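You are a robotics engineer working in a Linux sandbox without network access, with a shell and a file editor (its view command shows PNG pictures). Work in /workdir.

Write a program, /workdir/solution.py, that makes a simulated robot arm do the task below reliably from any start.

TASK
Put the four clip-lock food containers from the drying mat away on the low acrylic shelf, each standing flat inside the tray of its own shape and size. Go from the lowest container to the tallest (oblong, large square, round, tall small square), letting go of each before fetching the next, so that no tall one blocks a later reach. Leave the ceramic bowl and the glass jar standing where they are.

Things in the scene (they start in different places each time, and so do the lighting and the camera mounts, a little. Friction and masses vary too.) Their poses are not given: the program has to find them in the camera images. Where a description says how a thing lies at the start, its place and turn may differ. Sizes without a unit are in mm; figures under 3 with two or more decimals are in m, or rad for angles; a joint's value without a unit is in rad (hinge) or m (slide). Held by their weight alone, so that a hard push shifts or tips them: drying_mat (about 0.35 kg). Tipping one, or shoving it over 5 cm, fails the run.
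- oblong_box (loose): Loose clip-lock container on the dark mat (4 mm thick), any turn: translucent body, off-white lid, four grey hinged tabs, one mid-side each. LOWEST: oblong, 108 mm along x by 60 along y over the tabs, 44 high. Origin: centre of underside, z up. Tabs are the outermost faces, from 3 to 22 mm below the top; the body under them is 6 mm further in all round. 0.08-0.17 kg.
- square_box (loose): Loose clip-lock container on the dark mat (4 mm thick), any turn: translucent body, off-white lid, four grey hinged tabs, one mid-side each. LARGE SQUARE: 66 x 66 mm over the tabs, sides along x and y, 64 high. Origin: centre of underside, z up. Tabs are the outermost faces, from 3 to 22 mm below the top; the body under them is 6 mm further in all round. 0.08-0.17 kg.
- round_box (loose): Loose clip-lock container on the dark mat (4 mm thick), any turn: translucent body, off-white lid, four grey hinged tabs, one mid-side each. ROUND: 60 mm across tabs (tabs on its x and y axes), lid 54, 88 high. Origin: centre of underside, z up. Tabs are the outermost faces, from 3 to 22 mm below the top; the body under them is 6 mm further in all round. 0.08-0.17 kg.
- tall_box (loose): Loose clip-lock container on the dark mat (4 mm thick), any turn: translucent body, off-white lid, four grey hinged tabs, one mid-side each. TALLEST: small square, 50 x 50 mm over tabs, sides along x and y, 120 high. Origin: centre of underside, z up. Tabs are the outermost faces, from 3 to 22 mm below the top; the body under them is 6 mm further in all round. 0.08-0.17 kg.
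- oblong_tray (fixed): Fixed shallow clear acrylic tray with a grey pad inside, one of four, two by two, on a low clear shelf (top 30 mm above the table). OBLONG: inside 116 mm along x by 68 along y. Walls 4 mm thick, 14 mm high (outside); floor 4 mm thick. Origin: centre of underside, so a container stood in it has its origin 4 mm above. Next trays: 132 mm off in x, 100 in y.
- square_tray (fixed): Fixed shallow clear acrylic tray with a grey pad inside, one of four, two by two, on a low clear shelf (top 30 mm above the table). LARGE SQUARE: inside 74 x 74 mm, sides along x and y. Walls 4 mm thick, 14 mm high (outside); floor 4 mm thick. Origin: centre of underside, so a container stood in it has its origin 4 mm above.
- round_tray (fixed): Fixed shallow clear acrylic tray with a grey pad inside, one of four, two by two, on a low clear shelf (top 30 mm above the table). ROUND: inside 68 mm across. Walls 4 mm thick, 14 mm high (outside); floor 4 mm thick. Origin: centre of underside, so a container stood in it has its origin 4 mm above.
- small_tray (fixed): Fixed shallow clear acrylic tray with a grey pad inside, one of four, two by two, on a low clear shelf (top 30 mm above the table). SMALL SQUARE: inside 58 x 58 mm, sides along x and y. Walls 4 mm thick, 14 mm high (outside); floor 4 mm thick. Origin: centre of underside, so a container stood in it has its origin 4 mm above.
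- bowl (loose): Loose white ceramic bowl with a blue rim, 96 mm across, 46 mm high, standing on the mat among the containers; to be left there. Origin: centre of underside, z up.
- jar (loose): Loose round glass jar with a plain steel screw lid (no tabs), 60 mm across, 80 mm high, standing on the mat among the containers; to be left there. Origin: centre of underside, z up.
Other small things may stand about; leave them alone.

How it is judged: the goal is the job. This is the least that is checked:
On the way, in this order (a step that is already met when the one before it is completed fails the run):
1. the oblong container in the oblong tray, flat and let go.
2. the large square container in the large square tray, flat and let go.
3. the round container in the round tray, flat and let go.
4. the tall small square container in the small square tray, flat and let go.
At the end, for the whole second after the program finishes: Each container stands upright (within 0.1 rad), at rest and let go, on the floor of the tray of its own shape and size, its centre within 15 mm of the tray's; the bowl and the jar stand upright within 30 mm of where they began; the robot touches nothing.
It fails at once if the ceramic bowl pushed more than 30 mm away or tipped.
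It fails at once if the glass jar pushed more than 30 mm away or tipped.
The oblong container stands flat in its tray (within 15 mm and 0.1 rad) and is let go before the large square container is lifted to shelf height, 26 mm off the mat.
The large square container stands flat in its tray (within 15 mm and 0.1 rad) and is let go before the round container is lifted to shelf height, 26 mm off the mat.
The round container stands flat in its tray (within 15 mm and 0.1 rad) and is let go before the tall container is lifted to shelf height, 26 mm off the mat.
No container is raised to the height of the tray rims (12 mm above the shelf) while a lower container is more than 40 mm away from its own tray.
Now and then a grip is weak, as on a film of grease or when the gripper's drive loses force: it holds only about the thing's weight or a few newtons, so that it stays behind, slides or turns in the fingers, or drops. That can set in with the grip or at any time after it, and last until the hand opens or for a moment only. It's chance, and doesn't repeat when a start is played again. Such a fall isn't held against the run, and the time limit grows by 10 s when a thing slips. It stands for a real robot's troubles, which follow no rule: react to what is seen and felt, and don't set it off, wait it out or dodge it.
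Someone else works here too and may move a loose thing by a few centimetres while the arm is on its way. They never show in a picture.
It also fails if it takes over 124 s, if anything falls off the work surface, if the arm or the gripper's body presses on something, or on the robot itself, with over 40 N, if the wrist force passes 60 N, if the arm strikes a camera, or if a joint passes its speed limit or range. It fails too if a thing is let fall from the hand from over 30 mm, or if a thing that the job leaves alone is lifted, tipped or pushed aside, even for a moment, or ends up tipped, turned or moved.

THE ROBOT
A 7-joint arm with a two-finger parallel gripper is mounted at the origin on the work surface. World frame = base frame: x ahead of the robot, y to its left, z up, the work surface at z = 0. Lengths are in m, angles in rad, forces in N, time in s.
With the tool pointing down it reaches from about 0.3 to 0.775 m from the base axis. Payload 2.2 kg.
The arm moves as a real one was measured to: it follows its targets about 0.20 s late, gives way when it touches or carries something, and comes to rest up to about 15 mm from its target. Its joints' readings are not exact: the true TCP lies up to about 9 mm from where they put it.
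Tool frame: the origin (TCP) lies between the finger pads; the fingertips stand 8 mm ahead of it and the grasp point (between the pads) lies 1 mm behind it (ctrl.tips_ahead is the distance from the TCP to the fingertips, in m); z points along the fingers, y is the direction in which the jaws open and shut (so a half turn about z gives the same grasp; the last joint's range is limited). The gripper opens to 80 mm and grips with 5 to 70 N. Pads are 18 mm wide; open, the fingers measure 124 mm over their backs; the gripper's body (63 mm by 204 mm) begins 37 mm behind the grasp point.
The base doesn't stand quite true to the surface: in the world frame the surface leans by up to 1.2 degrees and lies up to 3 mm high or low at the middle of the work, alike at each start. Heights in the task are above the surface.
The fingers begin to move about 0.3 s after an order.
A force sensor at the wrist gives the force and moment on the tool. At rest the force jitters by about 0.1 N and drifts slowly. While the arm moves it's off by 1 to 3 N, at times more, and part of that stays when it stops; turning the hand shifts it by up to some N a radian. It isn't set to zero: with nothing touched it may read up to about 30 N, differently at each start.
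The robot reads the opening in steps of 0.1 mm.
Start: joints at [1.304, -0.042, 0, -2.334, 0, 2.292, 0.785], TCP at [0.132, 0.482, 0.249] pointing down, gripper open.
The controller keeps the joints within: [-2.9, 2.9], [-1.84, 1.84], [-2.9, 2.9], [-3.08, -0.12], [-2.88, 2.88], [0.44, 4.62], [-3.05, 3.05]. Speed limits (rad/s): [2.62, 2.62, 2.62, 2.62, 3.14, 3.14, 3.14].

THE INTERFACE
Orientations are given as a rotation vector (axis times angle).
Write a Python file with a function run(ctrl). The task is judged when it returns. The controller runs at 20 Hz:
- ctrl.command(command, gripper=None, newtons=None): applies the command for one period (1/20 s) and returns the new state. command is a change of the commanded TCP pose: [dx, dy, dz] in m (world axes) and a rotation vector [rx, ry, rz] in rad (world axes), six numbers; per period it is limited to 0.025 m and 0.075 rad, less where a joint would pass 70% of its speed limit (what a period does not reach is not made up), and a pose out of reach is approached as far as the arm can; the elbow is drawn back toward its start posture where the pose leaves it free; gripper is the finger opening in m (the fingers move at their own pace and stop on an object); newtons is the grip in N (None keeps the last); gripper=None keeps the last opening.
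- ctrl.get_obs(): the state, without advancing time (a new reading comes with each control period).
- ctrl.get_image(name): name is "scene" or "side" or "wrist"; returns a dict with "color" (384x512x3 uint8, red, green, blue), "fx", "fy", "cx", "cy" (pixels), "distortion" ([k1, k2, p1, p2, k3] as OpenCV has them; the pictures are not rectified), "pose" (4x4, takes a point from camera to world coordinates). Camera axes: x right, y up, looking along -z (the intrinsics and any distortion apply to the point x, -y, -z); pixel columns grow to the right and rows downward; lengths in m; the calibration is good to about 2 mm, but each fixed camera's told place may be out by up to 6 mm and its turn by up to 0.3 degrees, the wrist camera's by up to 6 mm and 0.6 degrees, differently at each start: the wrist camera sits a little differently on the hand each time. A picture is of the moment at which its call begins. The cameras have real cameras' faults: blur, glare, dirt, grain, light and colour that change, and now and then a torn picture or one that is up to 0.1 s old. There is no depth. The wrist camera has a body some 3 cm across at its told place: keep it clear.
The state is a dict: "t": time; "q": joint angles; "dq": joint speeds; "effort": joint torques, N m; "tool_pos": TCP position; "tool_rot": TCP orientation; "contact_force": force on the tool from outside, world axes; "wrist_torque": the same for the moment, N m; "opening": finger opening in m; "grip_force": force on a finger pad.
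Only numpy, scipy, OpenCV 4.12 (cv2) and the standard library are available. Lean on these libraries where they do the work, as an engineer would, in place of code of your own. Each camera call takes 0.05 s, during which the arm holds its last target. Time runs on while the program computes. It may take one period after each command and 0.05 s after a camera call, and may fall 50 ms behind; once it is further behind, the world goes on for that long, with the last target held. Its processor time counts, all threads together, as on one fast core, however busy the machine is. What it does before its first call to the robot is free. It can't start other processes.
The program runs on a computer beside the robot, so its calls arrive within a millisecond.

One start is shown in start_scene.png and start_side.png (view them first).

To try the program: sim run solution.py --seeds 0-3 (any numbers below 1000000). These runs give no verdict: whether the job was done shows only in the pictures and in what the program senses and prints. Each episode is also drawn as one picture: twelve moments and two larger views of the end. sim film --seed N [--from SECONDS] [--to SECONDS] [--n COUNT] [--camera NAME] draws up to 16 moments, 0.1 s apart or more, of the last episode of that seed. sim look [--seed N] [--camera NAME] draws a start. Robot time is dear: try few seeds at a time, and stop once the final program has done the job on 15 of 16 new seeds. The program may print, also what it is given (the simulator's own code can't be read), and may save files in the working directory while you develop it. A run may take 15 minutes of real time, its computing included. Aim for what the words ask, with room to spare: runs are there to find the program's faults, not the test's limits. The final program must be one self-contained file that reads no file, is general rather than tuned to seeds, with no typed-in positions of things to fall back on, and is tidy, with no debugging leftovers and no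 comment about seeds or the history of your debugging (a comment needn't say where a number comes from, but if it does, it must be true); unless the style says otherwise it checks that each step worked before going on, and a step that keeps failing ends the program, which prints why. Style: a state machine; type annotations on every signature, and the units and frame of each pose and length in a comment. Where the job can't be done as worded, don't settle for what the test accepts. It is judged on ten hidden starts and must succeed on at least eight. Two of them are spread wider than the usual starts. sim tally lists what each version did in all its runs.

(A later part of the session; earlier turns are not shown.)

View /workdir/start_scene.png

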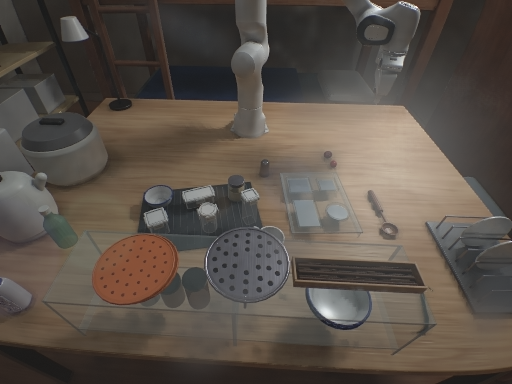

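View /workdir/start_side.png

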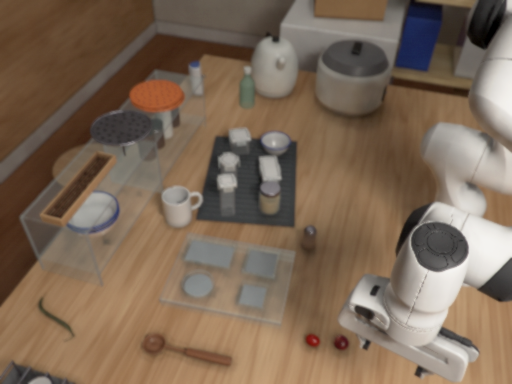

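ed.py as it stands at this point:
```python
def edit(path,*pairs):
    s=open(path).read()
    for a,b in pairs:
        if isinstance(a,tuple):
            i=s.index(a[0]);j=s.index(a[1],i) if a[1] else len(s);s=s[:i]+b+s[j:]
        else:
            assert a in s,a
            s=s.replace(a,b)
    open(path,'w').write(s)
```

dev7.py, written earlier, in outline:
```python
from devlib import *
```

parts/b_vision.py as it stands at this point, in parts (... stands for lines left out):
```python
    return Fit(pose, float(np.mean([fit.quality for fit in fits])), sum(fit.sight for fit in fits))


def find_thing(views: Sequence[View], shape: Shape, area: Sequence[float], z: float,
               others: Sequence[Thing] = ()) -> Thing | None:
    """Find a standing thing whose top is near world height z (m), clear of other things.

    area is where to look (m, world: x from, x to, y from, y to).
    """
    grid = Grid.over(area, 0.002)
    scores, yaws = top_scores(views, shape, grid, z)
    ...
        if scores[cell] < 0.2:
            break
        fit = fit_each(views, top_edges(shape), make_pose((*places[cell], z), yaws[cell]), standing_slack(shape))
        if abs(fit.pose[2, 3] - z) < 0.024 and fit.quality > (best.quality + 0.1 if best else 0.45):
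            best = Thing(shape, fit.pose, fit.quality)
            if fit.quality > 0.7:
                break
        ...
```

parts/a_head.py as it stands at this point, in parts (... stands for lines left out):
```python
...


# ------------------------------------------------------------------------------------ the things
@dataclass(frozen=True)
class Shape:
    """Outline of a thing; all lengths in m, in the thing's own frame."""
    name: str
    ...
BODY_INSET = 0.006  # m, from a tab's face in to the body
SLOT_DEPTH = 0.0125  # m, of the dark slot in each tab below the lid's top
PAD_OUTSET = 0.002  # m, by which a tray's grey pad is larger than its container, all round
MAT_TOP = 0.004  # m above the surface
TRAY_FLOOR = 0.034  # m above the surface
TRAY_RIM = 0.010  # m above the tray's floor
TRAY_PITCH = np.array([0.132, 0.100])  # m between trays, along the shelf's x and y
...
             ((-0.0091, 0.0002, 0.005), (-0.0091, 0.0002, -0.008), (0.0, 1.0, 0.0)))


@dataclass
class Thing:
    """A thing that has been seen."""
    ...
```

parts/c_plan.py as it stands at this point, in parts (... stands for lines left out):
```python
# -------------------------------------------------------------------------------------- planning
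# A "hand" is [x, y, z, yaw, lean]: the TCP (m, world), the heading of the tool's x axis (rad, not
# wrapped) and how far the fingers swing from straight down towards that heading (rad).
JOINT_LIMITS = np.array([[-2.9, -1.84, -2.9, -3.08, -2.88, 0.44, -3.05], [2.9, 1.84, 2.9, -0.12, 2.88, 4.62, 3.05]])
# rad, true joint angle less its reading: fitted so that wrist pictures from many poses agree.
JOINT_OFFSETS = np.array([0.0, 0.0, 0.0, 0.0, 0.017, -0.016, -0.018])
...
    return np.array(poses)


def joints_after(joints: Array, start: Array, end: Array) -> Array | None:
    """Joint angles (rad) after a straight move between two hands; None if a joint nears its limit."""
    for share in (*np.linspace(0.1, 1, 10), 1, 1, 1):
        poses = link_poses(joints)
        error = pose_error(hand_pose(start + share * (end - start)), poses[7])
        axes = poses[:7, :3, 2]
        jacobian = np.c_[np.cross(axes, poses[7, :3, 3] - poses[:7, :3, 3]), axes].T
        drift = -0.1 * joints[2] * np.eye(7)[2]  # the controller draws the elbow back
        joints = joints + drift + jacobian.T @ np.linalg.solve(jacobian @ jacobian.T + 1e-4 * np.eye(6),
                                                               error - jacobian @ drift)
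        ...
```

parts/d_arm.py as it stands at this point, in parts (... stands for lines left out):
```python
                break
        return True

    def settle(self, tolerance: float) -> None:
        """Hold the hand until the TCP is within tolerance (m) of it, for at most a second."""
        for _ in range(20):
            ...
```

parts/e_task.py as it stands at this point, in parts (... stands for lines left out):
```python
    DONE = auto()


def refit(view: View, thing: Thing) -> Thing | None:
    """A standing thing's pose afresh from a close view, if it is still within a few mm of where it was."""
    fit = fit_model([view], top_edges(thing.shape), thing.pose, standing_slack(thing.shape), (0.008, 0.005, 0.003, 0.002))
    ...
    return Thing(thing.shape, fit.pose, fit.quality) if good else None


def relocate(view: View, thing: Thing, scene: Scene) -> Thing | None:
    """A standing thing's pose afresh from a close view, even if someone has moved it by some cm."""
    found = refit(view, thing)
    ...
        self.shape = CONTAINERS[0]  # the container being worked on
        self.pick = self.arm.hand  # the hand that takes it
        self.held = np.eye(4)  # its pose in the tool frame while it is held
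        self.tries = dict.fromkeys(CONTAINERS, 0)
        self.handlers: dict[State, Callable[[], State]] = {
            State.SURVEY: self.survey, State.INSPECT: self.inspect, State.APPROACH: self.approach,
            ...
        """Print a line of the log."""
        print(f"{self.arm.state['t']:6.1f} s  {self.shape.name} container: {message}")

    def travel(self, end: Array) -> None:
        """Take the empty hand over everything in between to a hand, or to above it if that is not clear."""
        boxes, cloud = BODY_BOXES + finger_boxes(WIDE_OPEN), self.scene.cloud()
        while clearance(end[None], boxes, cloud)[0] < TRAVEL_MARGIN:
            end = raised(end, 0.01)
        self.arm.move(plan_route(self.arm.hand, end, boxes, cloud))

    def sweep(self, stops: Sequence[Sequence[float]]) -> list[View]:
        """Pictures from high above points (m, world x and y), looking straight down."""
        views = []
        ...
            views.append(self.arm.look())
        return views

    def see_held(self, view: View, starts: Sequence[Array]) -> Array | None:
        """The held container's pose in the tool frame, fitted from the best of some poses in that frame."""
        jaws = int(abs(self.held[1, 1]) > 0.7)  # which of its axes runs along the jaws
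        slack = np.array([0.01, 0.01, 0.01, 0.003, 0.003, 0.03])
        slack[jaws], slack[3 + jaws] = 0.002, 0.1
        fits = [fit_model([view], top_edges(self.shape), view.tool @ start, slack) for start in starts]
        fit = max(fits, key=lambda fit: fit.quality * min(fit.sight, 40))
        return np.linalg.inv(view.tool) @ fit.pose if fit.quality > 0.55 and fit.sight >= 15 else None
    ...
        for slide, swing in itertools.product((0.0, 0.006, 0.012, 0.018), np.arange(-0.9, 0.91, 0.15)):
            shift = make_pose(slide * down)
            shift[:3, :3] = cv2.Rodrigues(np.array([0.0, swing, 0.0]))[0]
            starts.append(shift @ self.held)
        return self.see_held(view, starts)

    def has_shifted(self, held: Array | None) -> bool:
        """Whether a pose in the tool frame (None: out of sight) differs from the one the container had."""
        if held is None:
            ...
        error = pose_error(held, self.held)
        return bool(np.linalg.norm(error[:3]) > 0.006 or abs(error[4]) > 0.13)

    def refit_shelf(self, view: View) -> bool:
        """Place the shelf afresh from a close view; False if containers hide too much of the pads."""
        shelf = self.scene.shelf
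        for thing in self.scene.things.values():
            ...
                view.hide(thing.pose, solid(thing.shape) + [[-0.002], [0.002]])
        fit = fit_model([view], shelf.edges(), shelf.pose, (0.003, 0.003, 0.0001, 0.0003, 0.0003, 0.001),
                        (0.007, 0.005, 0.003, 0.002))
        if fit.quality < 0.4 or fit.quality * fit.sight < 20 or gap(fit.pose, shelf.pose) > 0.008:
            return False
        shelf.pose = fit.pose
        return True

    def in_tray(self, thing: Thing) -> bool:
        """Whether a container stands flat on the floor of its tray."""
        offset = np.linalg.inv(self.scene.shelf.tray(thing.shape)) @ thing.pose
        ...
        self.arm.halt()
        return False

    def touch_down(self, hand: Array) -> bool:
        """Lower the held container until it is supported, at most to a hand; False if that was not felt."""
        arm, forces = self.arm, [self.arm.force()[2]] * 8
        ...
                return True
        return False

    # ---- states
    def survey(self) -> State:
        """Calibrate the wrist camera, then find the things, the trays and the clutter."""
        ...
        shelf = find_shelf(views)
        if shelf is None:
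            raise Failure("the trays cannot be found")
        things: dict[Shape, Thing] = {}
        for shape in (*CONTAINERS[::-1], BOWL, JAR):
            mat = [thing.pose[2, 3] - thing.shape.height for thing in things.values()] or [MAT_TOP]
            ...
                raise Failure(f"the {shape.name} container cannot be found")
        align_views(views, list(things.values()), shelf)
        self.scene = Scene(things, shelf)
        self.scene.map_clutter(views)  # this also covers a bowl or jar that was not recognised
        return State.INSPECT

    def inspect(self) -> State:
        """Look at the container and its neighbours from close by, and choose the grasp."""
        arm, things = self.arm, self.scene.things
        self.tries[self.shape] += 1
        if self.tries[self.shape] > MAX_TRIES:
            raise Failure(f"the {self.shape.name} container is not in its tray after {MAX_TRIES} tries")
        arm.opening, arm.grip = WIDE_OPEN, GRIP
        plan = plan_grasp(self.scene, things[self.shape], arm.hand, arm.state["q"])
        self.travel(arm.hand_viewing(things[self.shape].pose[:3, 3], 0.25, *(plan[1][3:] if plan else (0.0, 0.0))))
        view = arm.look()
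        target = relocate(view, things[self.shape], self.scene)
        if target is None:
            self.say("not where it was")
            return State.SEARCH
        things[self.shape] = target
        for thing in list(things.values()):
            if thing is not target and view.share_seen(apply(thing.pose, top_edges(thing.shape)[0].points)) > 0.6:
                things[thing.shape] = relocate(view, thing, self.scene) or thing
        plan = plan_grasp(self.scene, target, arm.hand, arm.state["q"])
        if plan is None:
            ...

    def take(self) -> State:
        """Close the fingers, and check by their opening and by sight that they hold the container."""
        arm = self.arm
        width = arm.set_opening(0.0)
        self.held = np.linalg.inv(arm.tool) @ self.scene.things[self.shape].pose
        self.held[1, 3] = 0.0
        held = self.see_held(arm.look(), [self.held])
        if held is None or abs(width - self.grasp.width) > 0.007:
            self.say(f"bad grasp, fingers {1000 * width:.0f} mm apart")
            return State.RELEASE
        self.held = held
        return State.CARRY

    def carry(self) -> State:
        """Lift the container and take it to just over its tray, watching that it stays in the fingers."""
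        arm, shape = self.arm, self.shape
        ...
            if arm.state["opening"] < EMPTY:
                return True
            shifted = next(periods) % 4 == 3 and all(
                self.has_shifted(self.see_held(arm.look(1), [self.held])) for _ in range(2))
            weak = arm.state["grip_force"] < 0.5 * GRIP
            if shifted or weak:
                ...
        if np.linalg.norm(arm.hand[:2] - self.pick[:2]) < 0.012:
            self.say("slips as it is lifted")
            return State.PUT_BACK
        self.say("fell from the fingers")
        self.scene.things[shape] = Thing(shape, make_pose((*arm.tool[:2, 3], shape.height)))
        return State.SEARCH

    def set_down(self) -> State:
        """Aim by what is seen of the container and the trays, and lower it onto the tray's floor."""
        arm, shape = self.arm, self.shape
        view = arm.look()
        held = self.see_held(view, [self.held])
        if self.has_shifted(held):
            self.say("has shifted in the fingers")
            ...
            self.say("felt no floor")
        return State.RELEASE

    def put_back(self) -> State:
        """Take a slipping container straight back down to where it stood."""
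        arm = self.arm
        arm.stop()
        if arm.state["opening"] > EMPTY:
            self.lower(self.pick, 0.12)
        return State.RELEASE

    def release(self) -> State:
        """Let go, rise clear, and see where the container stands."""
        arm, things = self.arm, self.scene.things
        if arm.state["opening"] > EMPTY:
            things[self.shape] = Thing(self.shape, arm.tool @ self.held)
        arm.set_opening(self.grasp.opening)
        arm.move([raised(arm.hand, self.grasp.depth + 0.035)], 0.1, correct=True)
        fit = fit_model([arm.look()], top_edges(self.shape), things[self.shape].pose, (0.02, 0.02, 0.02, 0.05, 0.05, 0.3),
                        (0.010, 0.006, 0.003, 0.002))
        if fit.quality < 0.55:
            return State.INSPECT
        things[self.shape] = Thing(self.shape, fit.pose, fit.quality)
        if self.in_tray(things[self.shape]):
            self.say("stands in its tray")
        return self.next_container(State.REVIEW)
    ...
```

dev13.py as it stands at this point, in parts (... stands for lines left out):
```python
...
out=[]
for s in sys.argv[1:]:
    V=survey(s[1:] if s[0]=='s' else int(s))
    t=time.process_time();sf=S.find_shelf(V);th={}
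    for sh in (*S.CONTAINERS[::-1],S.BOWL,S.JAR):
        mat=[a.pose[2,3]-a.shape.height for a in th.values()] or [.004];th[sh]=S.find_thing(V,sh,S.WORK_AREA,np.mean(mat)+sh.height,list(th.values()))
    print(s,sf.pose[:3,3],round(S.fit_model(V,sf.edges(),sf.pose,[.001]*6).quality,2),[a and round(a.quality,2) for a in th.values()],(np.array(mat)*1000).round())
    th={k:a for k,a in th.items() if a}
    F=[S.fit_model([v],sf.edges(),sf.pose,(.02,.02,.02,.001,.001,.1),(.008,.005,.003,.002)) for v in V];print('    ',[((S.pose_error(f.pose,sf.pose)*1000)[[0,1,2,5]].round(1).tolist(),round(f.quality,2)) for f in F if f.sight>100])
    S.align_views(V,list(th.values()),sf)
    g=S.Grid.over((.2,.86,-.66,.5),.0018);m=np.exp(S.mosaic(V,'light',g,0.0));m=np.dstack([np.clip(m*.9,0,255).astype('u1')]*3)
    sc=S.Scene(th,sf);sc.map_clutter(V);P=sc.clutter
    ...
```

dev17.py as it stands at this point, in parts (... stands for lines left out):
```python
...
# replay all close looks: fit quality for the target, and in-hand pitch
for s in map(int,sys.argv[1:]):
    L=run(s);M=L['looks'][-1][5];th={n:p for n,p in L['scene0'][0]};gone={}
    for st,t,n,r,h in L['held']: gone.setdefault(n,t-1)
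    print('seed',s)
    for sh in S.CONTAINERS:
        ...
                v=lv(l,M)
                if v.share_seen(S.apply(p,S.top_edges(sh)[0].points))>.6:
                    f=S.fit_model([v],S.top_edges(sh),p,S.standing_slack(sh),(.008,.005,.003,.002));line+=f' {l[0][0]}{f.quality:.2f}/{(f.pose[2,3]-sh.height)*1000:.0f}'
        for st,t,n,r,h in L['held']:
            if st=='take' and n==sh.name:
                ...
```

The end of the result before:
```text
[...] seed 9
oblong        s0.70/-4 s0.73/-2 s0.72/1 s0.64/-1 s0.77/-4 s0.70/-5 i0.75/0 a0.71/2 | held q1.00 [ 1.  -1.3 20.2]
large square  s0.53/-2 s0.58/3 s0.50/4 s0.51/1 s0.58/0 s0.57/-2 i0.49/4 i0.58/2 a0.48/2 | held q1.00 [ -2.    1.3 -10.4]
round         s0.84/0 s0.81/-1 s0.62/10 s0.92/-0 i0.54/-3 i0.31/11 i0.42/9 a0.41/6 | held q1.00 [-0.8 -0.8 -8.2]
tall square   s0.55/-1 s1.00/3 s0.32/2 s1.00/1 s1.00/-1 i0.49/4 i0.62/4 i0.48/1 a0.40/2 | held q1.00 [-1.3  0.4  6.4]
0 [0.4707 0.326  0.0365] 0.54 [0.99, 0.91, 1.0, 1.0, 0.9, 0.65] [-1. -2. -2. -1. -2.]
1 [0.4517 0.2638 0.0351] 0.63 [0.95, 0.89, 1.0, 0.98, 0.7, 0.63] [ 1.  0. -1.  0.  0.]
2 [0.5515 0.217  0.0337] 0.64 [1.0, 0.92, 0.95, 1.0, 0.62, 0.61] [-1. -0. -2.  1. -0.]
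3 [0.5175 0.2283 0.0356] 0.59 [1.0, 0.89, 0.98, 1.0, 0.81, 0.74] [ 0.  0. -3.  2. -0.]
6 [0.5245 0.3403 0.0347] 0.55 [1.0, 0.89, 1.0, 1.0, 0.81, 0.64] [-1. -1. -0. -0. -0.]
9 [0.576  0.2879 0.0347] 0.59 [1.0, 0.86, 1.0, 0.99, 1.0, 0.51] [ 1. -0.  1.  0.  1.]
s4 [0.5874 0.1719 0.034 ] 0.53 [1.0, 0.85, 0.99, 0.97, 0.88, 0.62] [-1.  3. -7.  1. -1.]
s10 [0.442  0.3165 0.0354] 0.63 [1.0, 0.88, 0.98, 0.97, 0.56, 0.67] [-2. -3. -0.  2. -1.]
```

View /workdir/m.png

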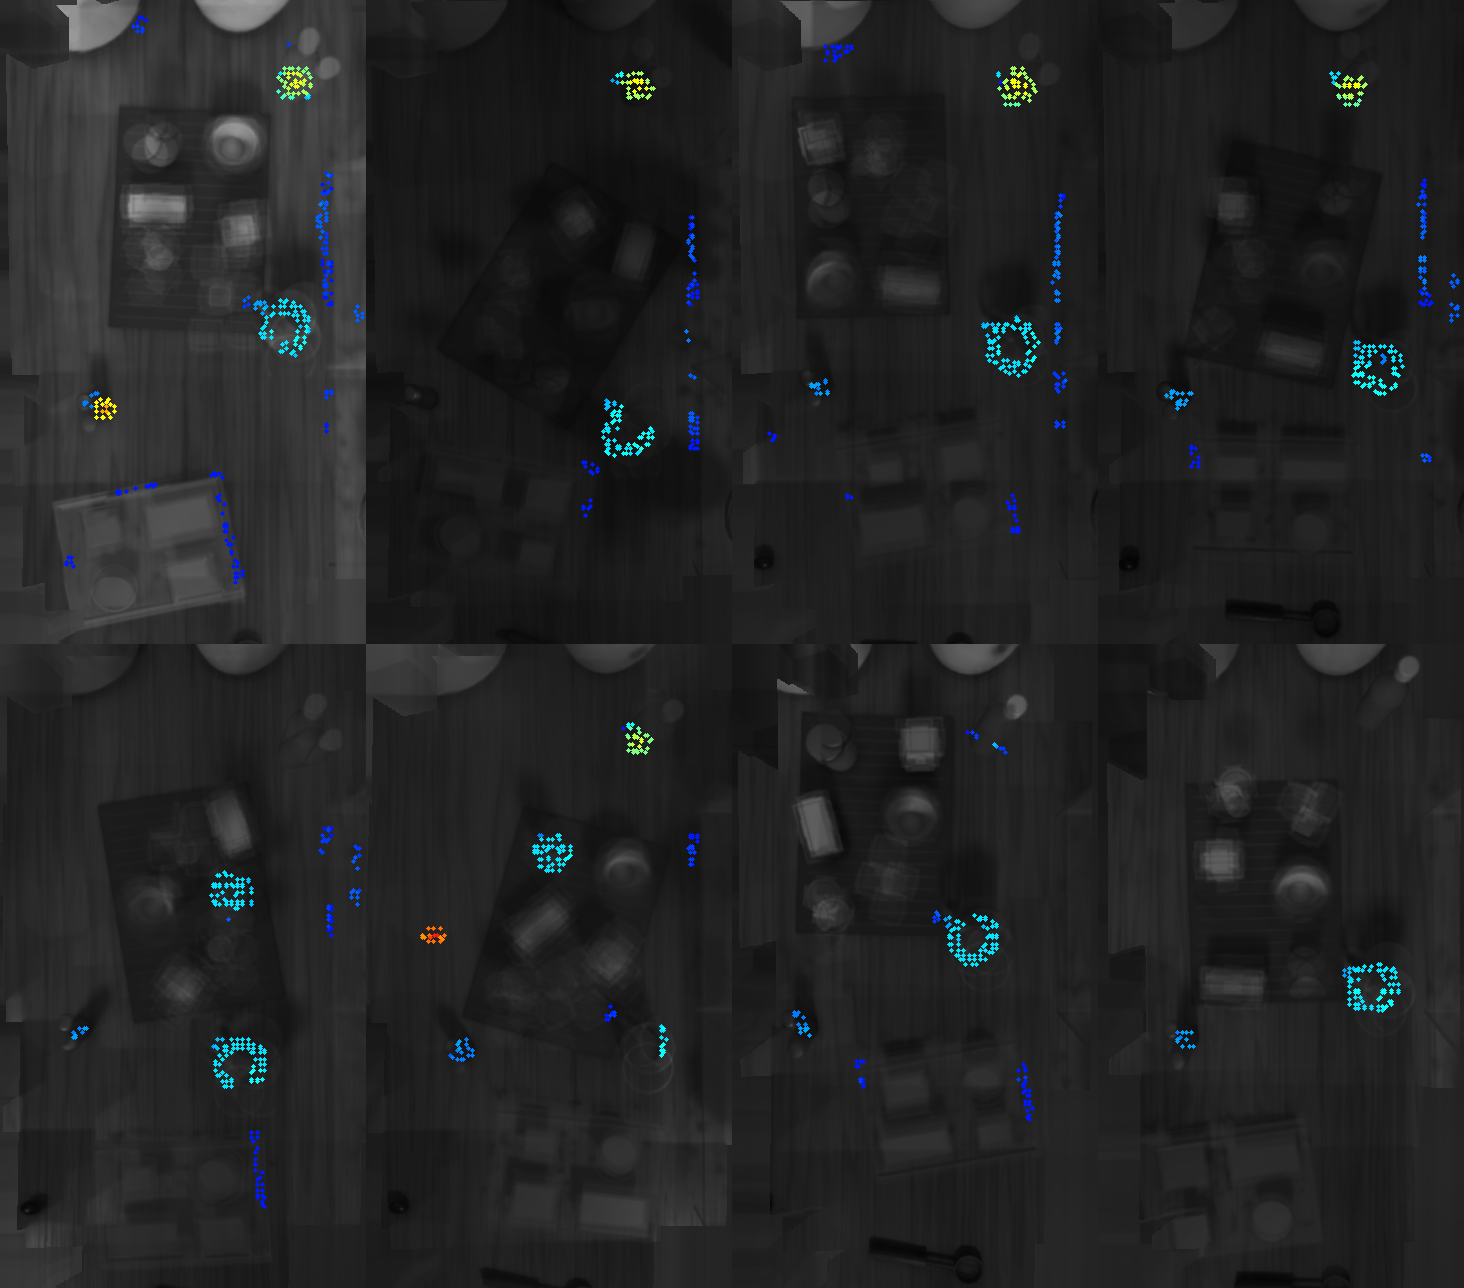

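```bash
cd /workdir; python3 - <<'E'
from ed import edit
edit('parts/b_vision.py',
("def find_thing(",'''def ground_round(views: Sequence[View], shape: Shape, pose: Array) -> Array:
    """Colours of the ground just beside a thing at a world pose, from all views."""
    ring = outline(np.add(shape.half, 0.01), shape.is_round, 0.01)[0] - [0, 0, shape.height]
    samples = [view.sample("both", apply(pose, ring)[None]) for view in views]
    return np.vstack([colours[seen] for colours, seen in samples])


def find_thing('''),
("others: Sequence[Thing] = ()) -> Thing | None:","others: Sequence[Thing] = (), ground: Array | None = None) -> Thing | None:"),
("    area is where to look (m, world: x from, x to, y from, y to).\n","    area is where to look (m, world: x from, x to, y from, y to); ground, if given, is the colour of\n    what it must stand on.\n"),
("        if abs(fit.pose[2, 3] - z) < 0.024 and fit.quality > (best.quality + 0.1 if best else 0.45):\n",
'''        plausible = abs(fit.pose[2, 3] - z) < 0.02 and fit.quality > (best.quality + 0.15 if best else 0.45)
        if plausible and ground is not None:
            plausible = np.mean(np.linalg.norm(ground_round(views, shape, fit.pose) - ground, axis=1) < 0.35) > 0.2
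        if plausible:
'''),
("def pad_edges","def pad_edges") if False else ("@dataclass\nclass Shelf",'''def find_things(views: Sequence[View]) -> dict[Shape, Thing]:
    """Find the containers, and the bowl and the jar on the mat among them."""
    things: dict[Shape, Thing] = {}
    for shape in CONTAINERS[::-1]:
        found = find_thing(views, shape, WORK_AREA, shape.height, list(things.values()))
        if found is None:
            raise Failure(f"the {shape.name} container cannot be found")
        things[shape] = found
    level = np.median([thing.pose[2, 3] - shape.height for shape, thing in things.items()])
    mat = np.median(np.vstack([ground_round(views, shape, thing.pose) for shape, thing in things.items()]), axis=0)
    for shape in (BOWL, JAR):
        found = find_thing(views, shape, WORK_AREA, level + shape.height, list(things.values()), mat)
        if found:  # otherwise it is mapped along with the clutter
            things[shape] = found
    return things


@dataclass
class Shelf'''))
edit('parts/a_head.py',("MAT_TOP = 0.004  # m above the surface\n",""))
edit('parts/c_plan.py',
("JOINT_LIMITS = np.array([[-2.9, -1.84, -2.9, -3.08, -2.88, 0.44, -3.05], [2.9, 1.84, 2.9, -0.12, 2.88, 4.62, 3.05]])",
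 "# rad; the sixth joint's upper bound keeps the wrist from straightening, where the fifth would spin.\nJOINT_LIMITS = np.array([[-2.9, -1.84, -2.9, -3.08, -2.88, 0.44, -3.05], [2.9, 1.84, 2.9, -0.12, 2.88, 3.05, 3.05]])\nJOINT_SPEEDS = np.array([2.62, 2.62, 2.62, 2.62, 3.14, 3.14, 3.14])  # rad/s"),
("def joints_after(",'''def jacobian_of(poses: Array) -> Array:
    """The tool's motion (m and rad, world axes) per rad of each joint, from the links' world poses."""
    axes = poses[:7, :3, 2]
    return np.c_[np.cross(axes, poses[7, :3, 3] - poses[:7, :3, 3]), axes].T


def joints_after('''),
("        axes = poses[:7, :3, 2]\n        jacobian = np.c_[np.cross(axes, poses[7, :3, 3] - poses[:7, :3, 3]), axes].T\n","        jacobian = jacobian_of(poses)\n"),
)
edit('parts/d_arm.py',
(("    def move(","    def settle("),'''    def paced(self, path: Array) -> Iterator[Array]:
        """The hands of a path, one per period, stretched in time wherever a joint would have to hurry."""
        path, index = np.vstack([self.hand, path, path[-1]]), 0.0
        while index < len(path) - 2:
            twist = pose_error(hand_pose(path[int(index) + 1]), hand_pose(path[int(index)]))
            turns = np.linalg.pinv(jacobian_of(link_poses(self.state["q"]))) @ twist
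            index = min(index + 1 / np.clip(np.abs(turns / (0.5 * JOINT_SPEEDS * PERIOD)).max(), 1, 5), len(path) - 2)
            yield path[int(index)] + index % 1 * (path[int(index) + 1] - path[int(index)])

    def move(self, stops: Sequence[Array], speed: float = 0.48, stop_if: Callable[[], bool] | None = None,
             correct: bool = False, wait: bool = True) -> bool:
        """Pass through hands at up to speed (m/s) and, if wait, come to rest; False if stop_if cut that short."""
        for hand in self.paced(trajectory(self.hand, stops, speed)):
            self.step(hand, correct)
            if stop_if and stop_if():
                return False
        for count in range(12 if wait else 2):
            self.step(stops[-1], correct)
            if stop_if and stop_if():
                return False
            if count >= LAG - 1 and self.speed < AT_REST:
                break
        return True

    def make_up(self) -> None:
        """If the arm has come to rest far from its hand, as when a command was cut short, send it on."""
        goal, error = self.hand, pose_error(hand_pose(self.hand), self.tool)
        if np.linalg.norm(error[:3]) > 0.016 or np.linalg.norm(error[3:]) > 0.06:
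            lean = np.arctan2(self.tool[2, 0], -self.tool[2, 2])
            self.sent, self.sag, self.trim = self.told, np.zeros(6), np.zeros(6)
            self.hand = np.r_[self.tool[:3, 3], nearest_turn(yaw_of(self.tool), goal[3]), lean]
            self.move([goal], 0.1)

'''))
edit('parts/e_task.py',
(("        things: dict[Shape, Thing] = {}","        align_views"),"        things = find_things(views)\n"),
("  # this also covers a bowl or jar that was not recognised",""),
("        self.arm.move(plan_route(self.arm.hand, end, boxes, cloud))\n","        self.arm.move(plan_route(self.arm.hand, end, boxes, cloud))\n        self.arm.make_up()\n"),
(("def refit(","def relocate"),'''def refit(view: View, thing: Thing, slack: Sequence[float] | None = None) -> Thing | None:
    """A thing's pose afresh from a close view, if it is still within a few mm of where it was."""
    fits = [fit_model([view], top_edges(thing.shape), thing.pose, slack or standing_slack(thing.shape), reaches)
            for reaches in ((0.003, 0.003, 0.002), (0.009, 0.005, 0.003, 0.002))]
    fit = max(fits, key=lambda fit: fit.quality)
    good = fit.sight > 25 and fit.quality > (0.6 if thing.shape.tab else 0.45)
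    return Thing(thing.shape, fit.pose, fit.quality) if good else None


'''),
("        self.tries = dict","        self.seen = np.eye(4)  # the same as the camera makes it out, by which a slip is noticed\n        self.tries = dict"),
("    def see_held(self, view: View, starts: Sequence[Array]) -> Array | None:\n        \"\"\"The held container's pose in the tool frame, fitted from the best of some poses in that frame.\"\"\"",
 "    def see_held(self, view: View, starts: Sequence[Array], swing: float = 0.1) -> Array | None:\n        \"\"\"The held container's pose in the tool frame, fitted from the best of some poses in that frame.\n\n        swing (rad) is how far it may be expected to have turned about the jaws' axis.\n        \"\"\""),
("= 0.002, 0.1\n","= 0.002, swing\n"),
("starts.append(shift @ self.held)","starts.append(shift @ self.seen)"),
(("    def has_shifted","    def refit_shelf"),'''    def has_shifted(self, seen: Array | None, shift: float = 0.006, swing: float = 0.12) -> bool:
        """Whether a pose in the tool frame (None: not found) is over shift (m) or swing (rad) from the last."""
        if seen is None:
            return True
        error = pose_error(seen, self.seen)
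        return bool(np.linalg.norm(error[:3]) > shift or abs(error[4]) > swing)

'''),
("    def refit_shelf(self, view: View) -> bool:\n        \"\"\"Place the shelf afresh from a close view; False if containers hide too much of the pads.\"\"\"","    def refit_shelf(self, view: View) -> None:\n        \"\"\"Place the shelf afresh from a close view, unless containers hide too much of the pads.\"\"\""),
(("        if fit.quality < 0.4 or","    def in_tray"),'''        if fit.quality > 0.4 and fit.quality * fit.sight > 20 and gap(fit.pose, shelf.pose) < 0.008:
            shelf.pose = fit.pose

'''),
(("        held = self.see_held(arm.look(), [self.held])","    def carry"),'''        view = arm.look()
        held, seen = self.see_held(view, [self.held], 0.0001), self.see_held(view, [self.held])
        if held is None or seen is None or abs(width - self.grasp.width) > 0.007:
            self.say(f"bad grasp, fingers {1000 * width:.0f} mm apart")
            return State.RELEASE
        self.held, self.seen = held, seen
        return State.CARRY

'''),
("self.see_held(arm.look(1), [self.held])","self.see_held(arm.look(1), [self.seen])"),
(("        view = arm.look()\n        held = self.see_held(view, [self.held])\n        if self.has","    def put_back"),'''        arm.make_up()
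        view = arm.look()
        if arm.state["opening"] < EMPTY:
            return self.note_fall()
        seen = self.see_held(view, [self.seen])
        if self.has_shifted(seen):
            self.say("has shifted in the fingers")
            seen = self.find_held(view)
        if seen is not None and self.has_shifted(seen, 0.003, 0.05):
            self.held, self.seen = seen @ np.linalg.inv(self.seen) @ self.held, seen
        self.scene.things[shape] = Thing(shape, view.tool @ self.held)
        self.refit_shelf(view)
        target = self.scene.shelf.tray(shape) @ make_pose((0, 0, shape.height))
        place = hand_over(self.held, target, arm.hand[3], shape.turn)
        arm.move([raised(place, HOVER - 0.006)], 0.1, correct=True, wait=False)
        arm.settle(0.003)
        self.touch_down(raised(place, -0.010))
        height = arm.tool[2, 3] - place[2]
        if height < 0.007:
            return State.RELEASE
        self.say(f"stopped {1000 * height:.0f} mm over the tray's floor")
        self.count_try()
        arm.move([raised(place, HOVER)], 0.1)
        return State.SET_DOWN

'''),
(("        self.tries[self.shape] += 1","        arm.opening, arm.grip"),"        self.count_try()\n"),
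("    def travel(",'''    def count_try(self) -> None:
        """Count another attempt at the container, and give up after too many."""
        self.tries[self.shape] += 1
        if self.tries[self.shape] > MAX_TRIES:
            raise Failure(f"the {self.shape.name} container is not in its tray after {MAX_TRIES} tries")

    def note_fall(self) -> State:
        """The container has left the fingers: expect it below the hand."""
        self.say("fell from the fingers")
        self.scene.things[self.shape] = Thing(self.shape, make_pose((*self.arm.tool[:2, 3], self.shape.height)))
        return State.SEARCH

    def travel('''),
(('        self.say("fell from the fingers")\n        self.scene.things[shape]',"    def set_down"),"        return self.note_fall()\n\n"),
(("    def touch_down","    # ---- states"),'''    def touch_down(self, hand: Array) -> None:
        """Lower the held container until it is felt to be supported, at most to a hand."""
        arm, forces = self.arm, [self.arm.force()[2]] * 8
        for z in [*np.arange(arm.hand[2], hand[2], -0.03 * PERIOD), *[hand[2]] * (LAG + 2)]:
            arm.step(np.r_[hand[:2], z, hand[3:]], correct=True)
            forces.append(arm.force()[2])
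            if min(forces[-2:]) - np.median(forces[-12:-4]) > 2.0 and forces[-1] - forces[0] > 3.0:
                arm.halt()
                return

'''),
(("        arm = self.arm\n        arm.stop()","    def release"),'''        arm = self.arm
        arm.stop()
        lifted = arm.hand[2] - self.pick[2]
        if arm.state["opening"] < EMPTY or not self.lower(self.pick, 0.12) or lifted > 0.012:
            return State.RELEASE
        self.count_try()  # it has not left the ground: a fresh grip will do
        arm.grip = GRIP
        arm.set_opening(self.grasp.opening)
        arm.settle(0.002)
        return State.GRASP

'''),
(("        fit = fit_model([arm.look()], top_edges","        if self.in_tray(things[self.shape]):"),'''        seen = refit(arm.look(), things[self.shape], (0.02, 0.02, 0.01, 0.03, 0.03, 0.3))
        if seen is None:
            return State.INSPECT
        things[self.shape] = seen
'''),
("        things[self.shape] = target\n","        things[self.shape] = target\n        if self.in_tray(target):\n            return self.next_container(State.REVIEW)\n"),
)
edit('dev13.py',(("    t=time.process_time();sf","    th={k:a"),'''    sf=S.find_shelf(V);th=S.find_things(V)
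    mat=np.median(np.vstack([S.ground_round(V,a.shape,a.pose) for a in list(th.values())[:4]]),axis=0)
    print(s,sf.pose[:3,3],round(S.fit_model(V,sf.edges(),sf.pose,[.001]*6).quality,2),[round(a.quality,2) for a in th.values()],[np.mean(np.linalg.norm(S.ground_round(V,a.shape,a.pose)-mat,axis=1)<.35).round(2) for a in list(th.values())[4:]])
'''),("m*.9","m*130/np.median(m)"))
s=open('harness.txt').read().replace("r, s.held.copy())","r, s.held.copy(), s.seen.copy())");open('harness.txt','w').write(s)
E
sed -i 's/for st,t,n,r,h in/for st,t,n,r,h,*_ in/' dev17.py dev14.py
python3 dev13.py 0 1 2 3 6 9 s4 s10 | grep -v '^  '
cat > dev18.py <<'E'
from dev7 import *
rng=np.random.default_rng(int(sys.argv[1]));out=[];fails=[]
def layout(gapmin):
    M=S.make_pose((rng.uniform(.46,.57),rng.uniform(-.32,-.15),0),rng.uniform(-.35,.35))
    while True:
        th={};C=[]
        for sh in (S.BOWL,*S.CONTAINERS,S.JAR):
            for k in range(60):
                p=M@S.make_pose((rng.uniform(-.095,.095),rng.uniform(-.155,.155),sh.height),rng.uniform(0,6.28));t=S.Thing(sh,p);c=S.thing_cloud(t);c=c[c[:,2]>sh.height-.005,:2]
                l=np.abs(S.apply(np.linalg.inv(M),np.c_[c,0*c[:,0]]))
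                if l[:,0].max()<.135 and l[:,1].max()<.19 and all(np.linalg.norm(c[:,None]-d,axis=2).min()>gapmin for d in C): th[sh]=t;C.append(c);break
            else: break
        if len(th)==6: return th
for i in range(int(sys.argv[2])):
    th=layout(.022);sl=rng.permutation(np.array([[-1,-1],[-1,1],[1,-1],[1,1]])*S.TRAY_PITCH/2)
    sf=S.Shelf(S.make_pose((rng.uniform(.43,.6),rng.uniform(.17,.35),.034),rng.uniform(-.3,.3)),dict(zip(S.CONTAINERS,sl)))
    o=plan(S.Scene(dict(th),sf),False);out.append(o)
    if None in o: fails.append((th,sf,o.index(None)))
for k in range(4):
    a=np.array([o[k] for o in out if o[k]]);print(k,'fail',len(out)-len(a),'offtab',(a[:,1]>.02).mean().round(2),'lean>.6',(a[:,0]>.6).mean().round(2),'room<8',(a[:,3]<.008).mean().round(3),'finger<4',(a[:,4]<.004).mean().round(3))
ims=[]
for th,sf,k in fails[:12]:
    im=np.full((400,400,3),255,'u1')
    for j,sh in enumerate(ALL):
        for p in S.thing_cloud(th[sh]): cv2.circle(im,(int((p[0]-.3)*800),int((p[1]+.55)*700*8/7*.8+0)) if 0 else (int((p[0]-.28)*750),int((p[1]+.53)*750)),1,(255,0,0) if j==k else (0,0,0),-1)
        cv2.putText(im,str(int(sh.height*1000)),(int((th[sh].pose[0,3]-.28)*750)-10,int((th[sh].pose[1,3]+.53)*750)),0,.4,(0,0,255))
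    cv2.putText(im,str(sf.tray(S.CONTAINERS[k])[:2,3].round(2)),(5,15),0,.5,(0,0,255));ims.append(im)
if ims: mont(ims,'m2.png',4)
E
python3 dev18.py 0 150
```

View /workdir/m.png

View /workdir/m2.png

```text
0 [0.4707 0.326  0.0365] 0.54 [0.99, 0.9, 1.0, 1.0, 0.9, 0.65] [np.float64(0.49), np.float64(0.39)]
1 [0.4517 0.2638 0.0351] 0.63 [0.94, 0.88, 1.0, 0.98, 0.68, 0.65] [np.float64(0.42), np.float64(0.54)]
2 [0.5515 0.217  0.0337] 0.64 [1.0, 0.92, 0.95, 1.0, 0.6, 0.61] [np.float64(0.66), np.float64(0.57)]
3 [0.5175 0.2283 0.0356] 0.59 [0.95, 0.89, 0.98, 1.0, 0.79, 0.74] [np.float64(0.48), np.float64(0.35)]
6 [0.5245 0.3403 0.0347] 0.55 [1.0, 0.89, 1.0, 1.0, 0.8, 0.52] [np.float64(0.62), np.float64(0.43)]
9 [0.576  0.2879 0.0347] 0.59 [1.0, 0.86, 1.0, 0.99, 1.0, 0.51] [np.float64(0.54), np.float64(0.32)]
s4 [0.5874 0.1719 0.034 ] 0.53 [1.0, 0.84, 0.99, 0.97, 0.9, 0.64] [np.float64(0.59), np.float64(0.51)]
s10 [0.442  0.3165 0.0354] 0.63 [1.0, 0.88, 0.98, 0.97, 0.54, 0.67] [np.float64(0.37), np.float64(0.48)]
[ 0.4811 -0.0868 -0.403  -2.22   -0.0997  2.4972  0.9277]
0 fail 38 offtab 0.28 lean>.6 0.07 room<8 0.134 finger<4 0.036
1 fail 0 offtab 0.0 lean>.6 0.01 room<8 0.013 finger<4 0.007
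2 fail 0 offtab 0.0 lean>.6 0.0 room<8 0.0 finger<4 0.0
3 fail 0 offtab 0.0 lean>.6 0.0 room<8 0.0 finger<4 0.0
```

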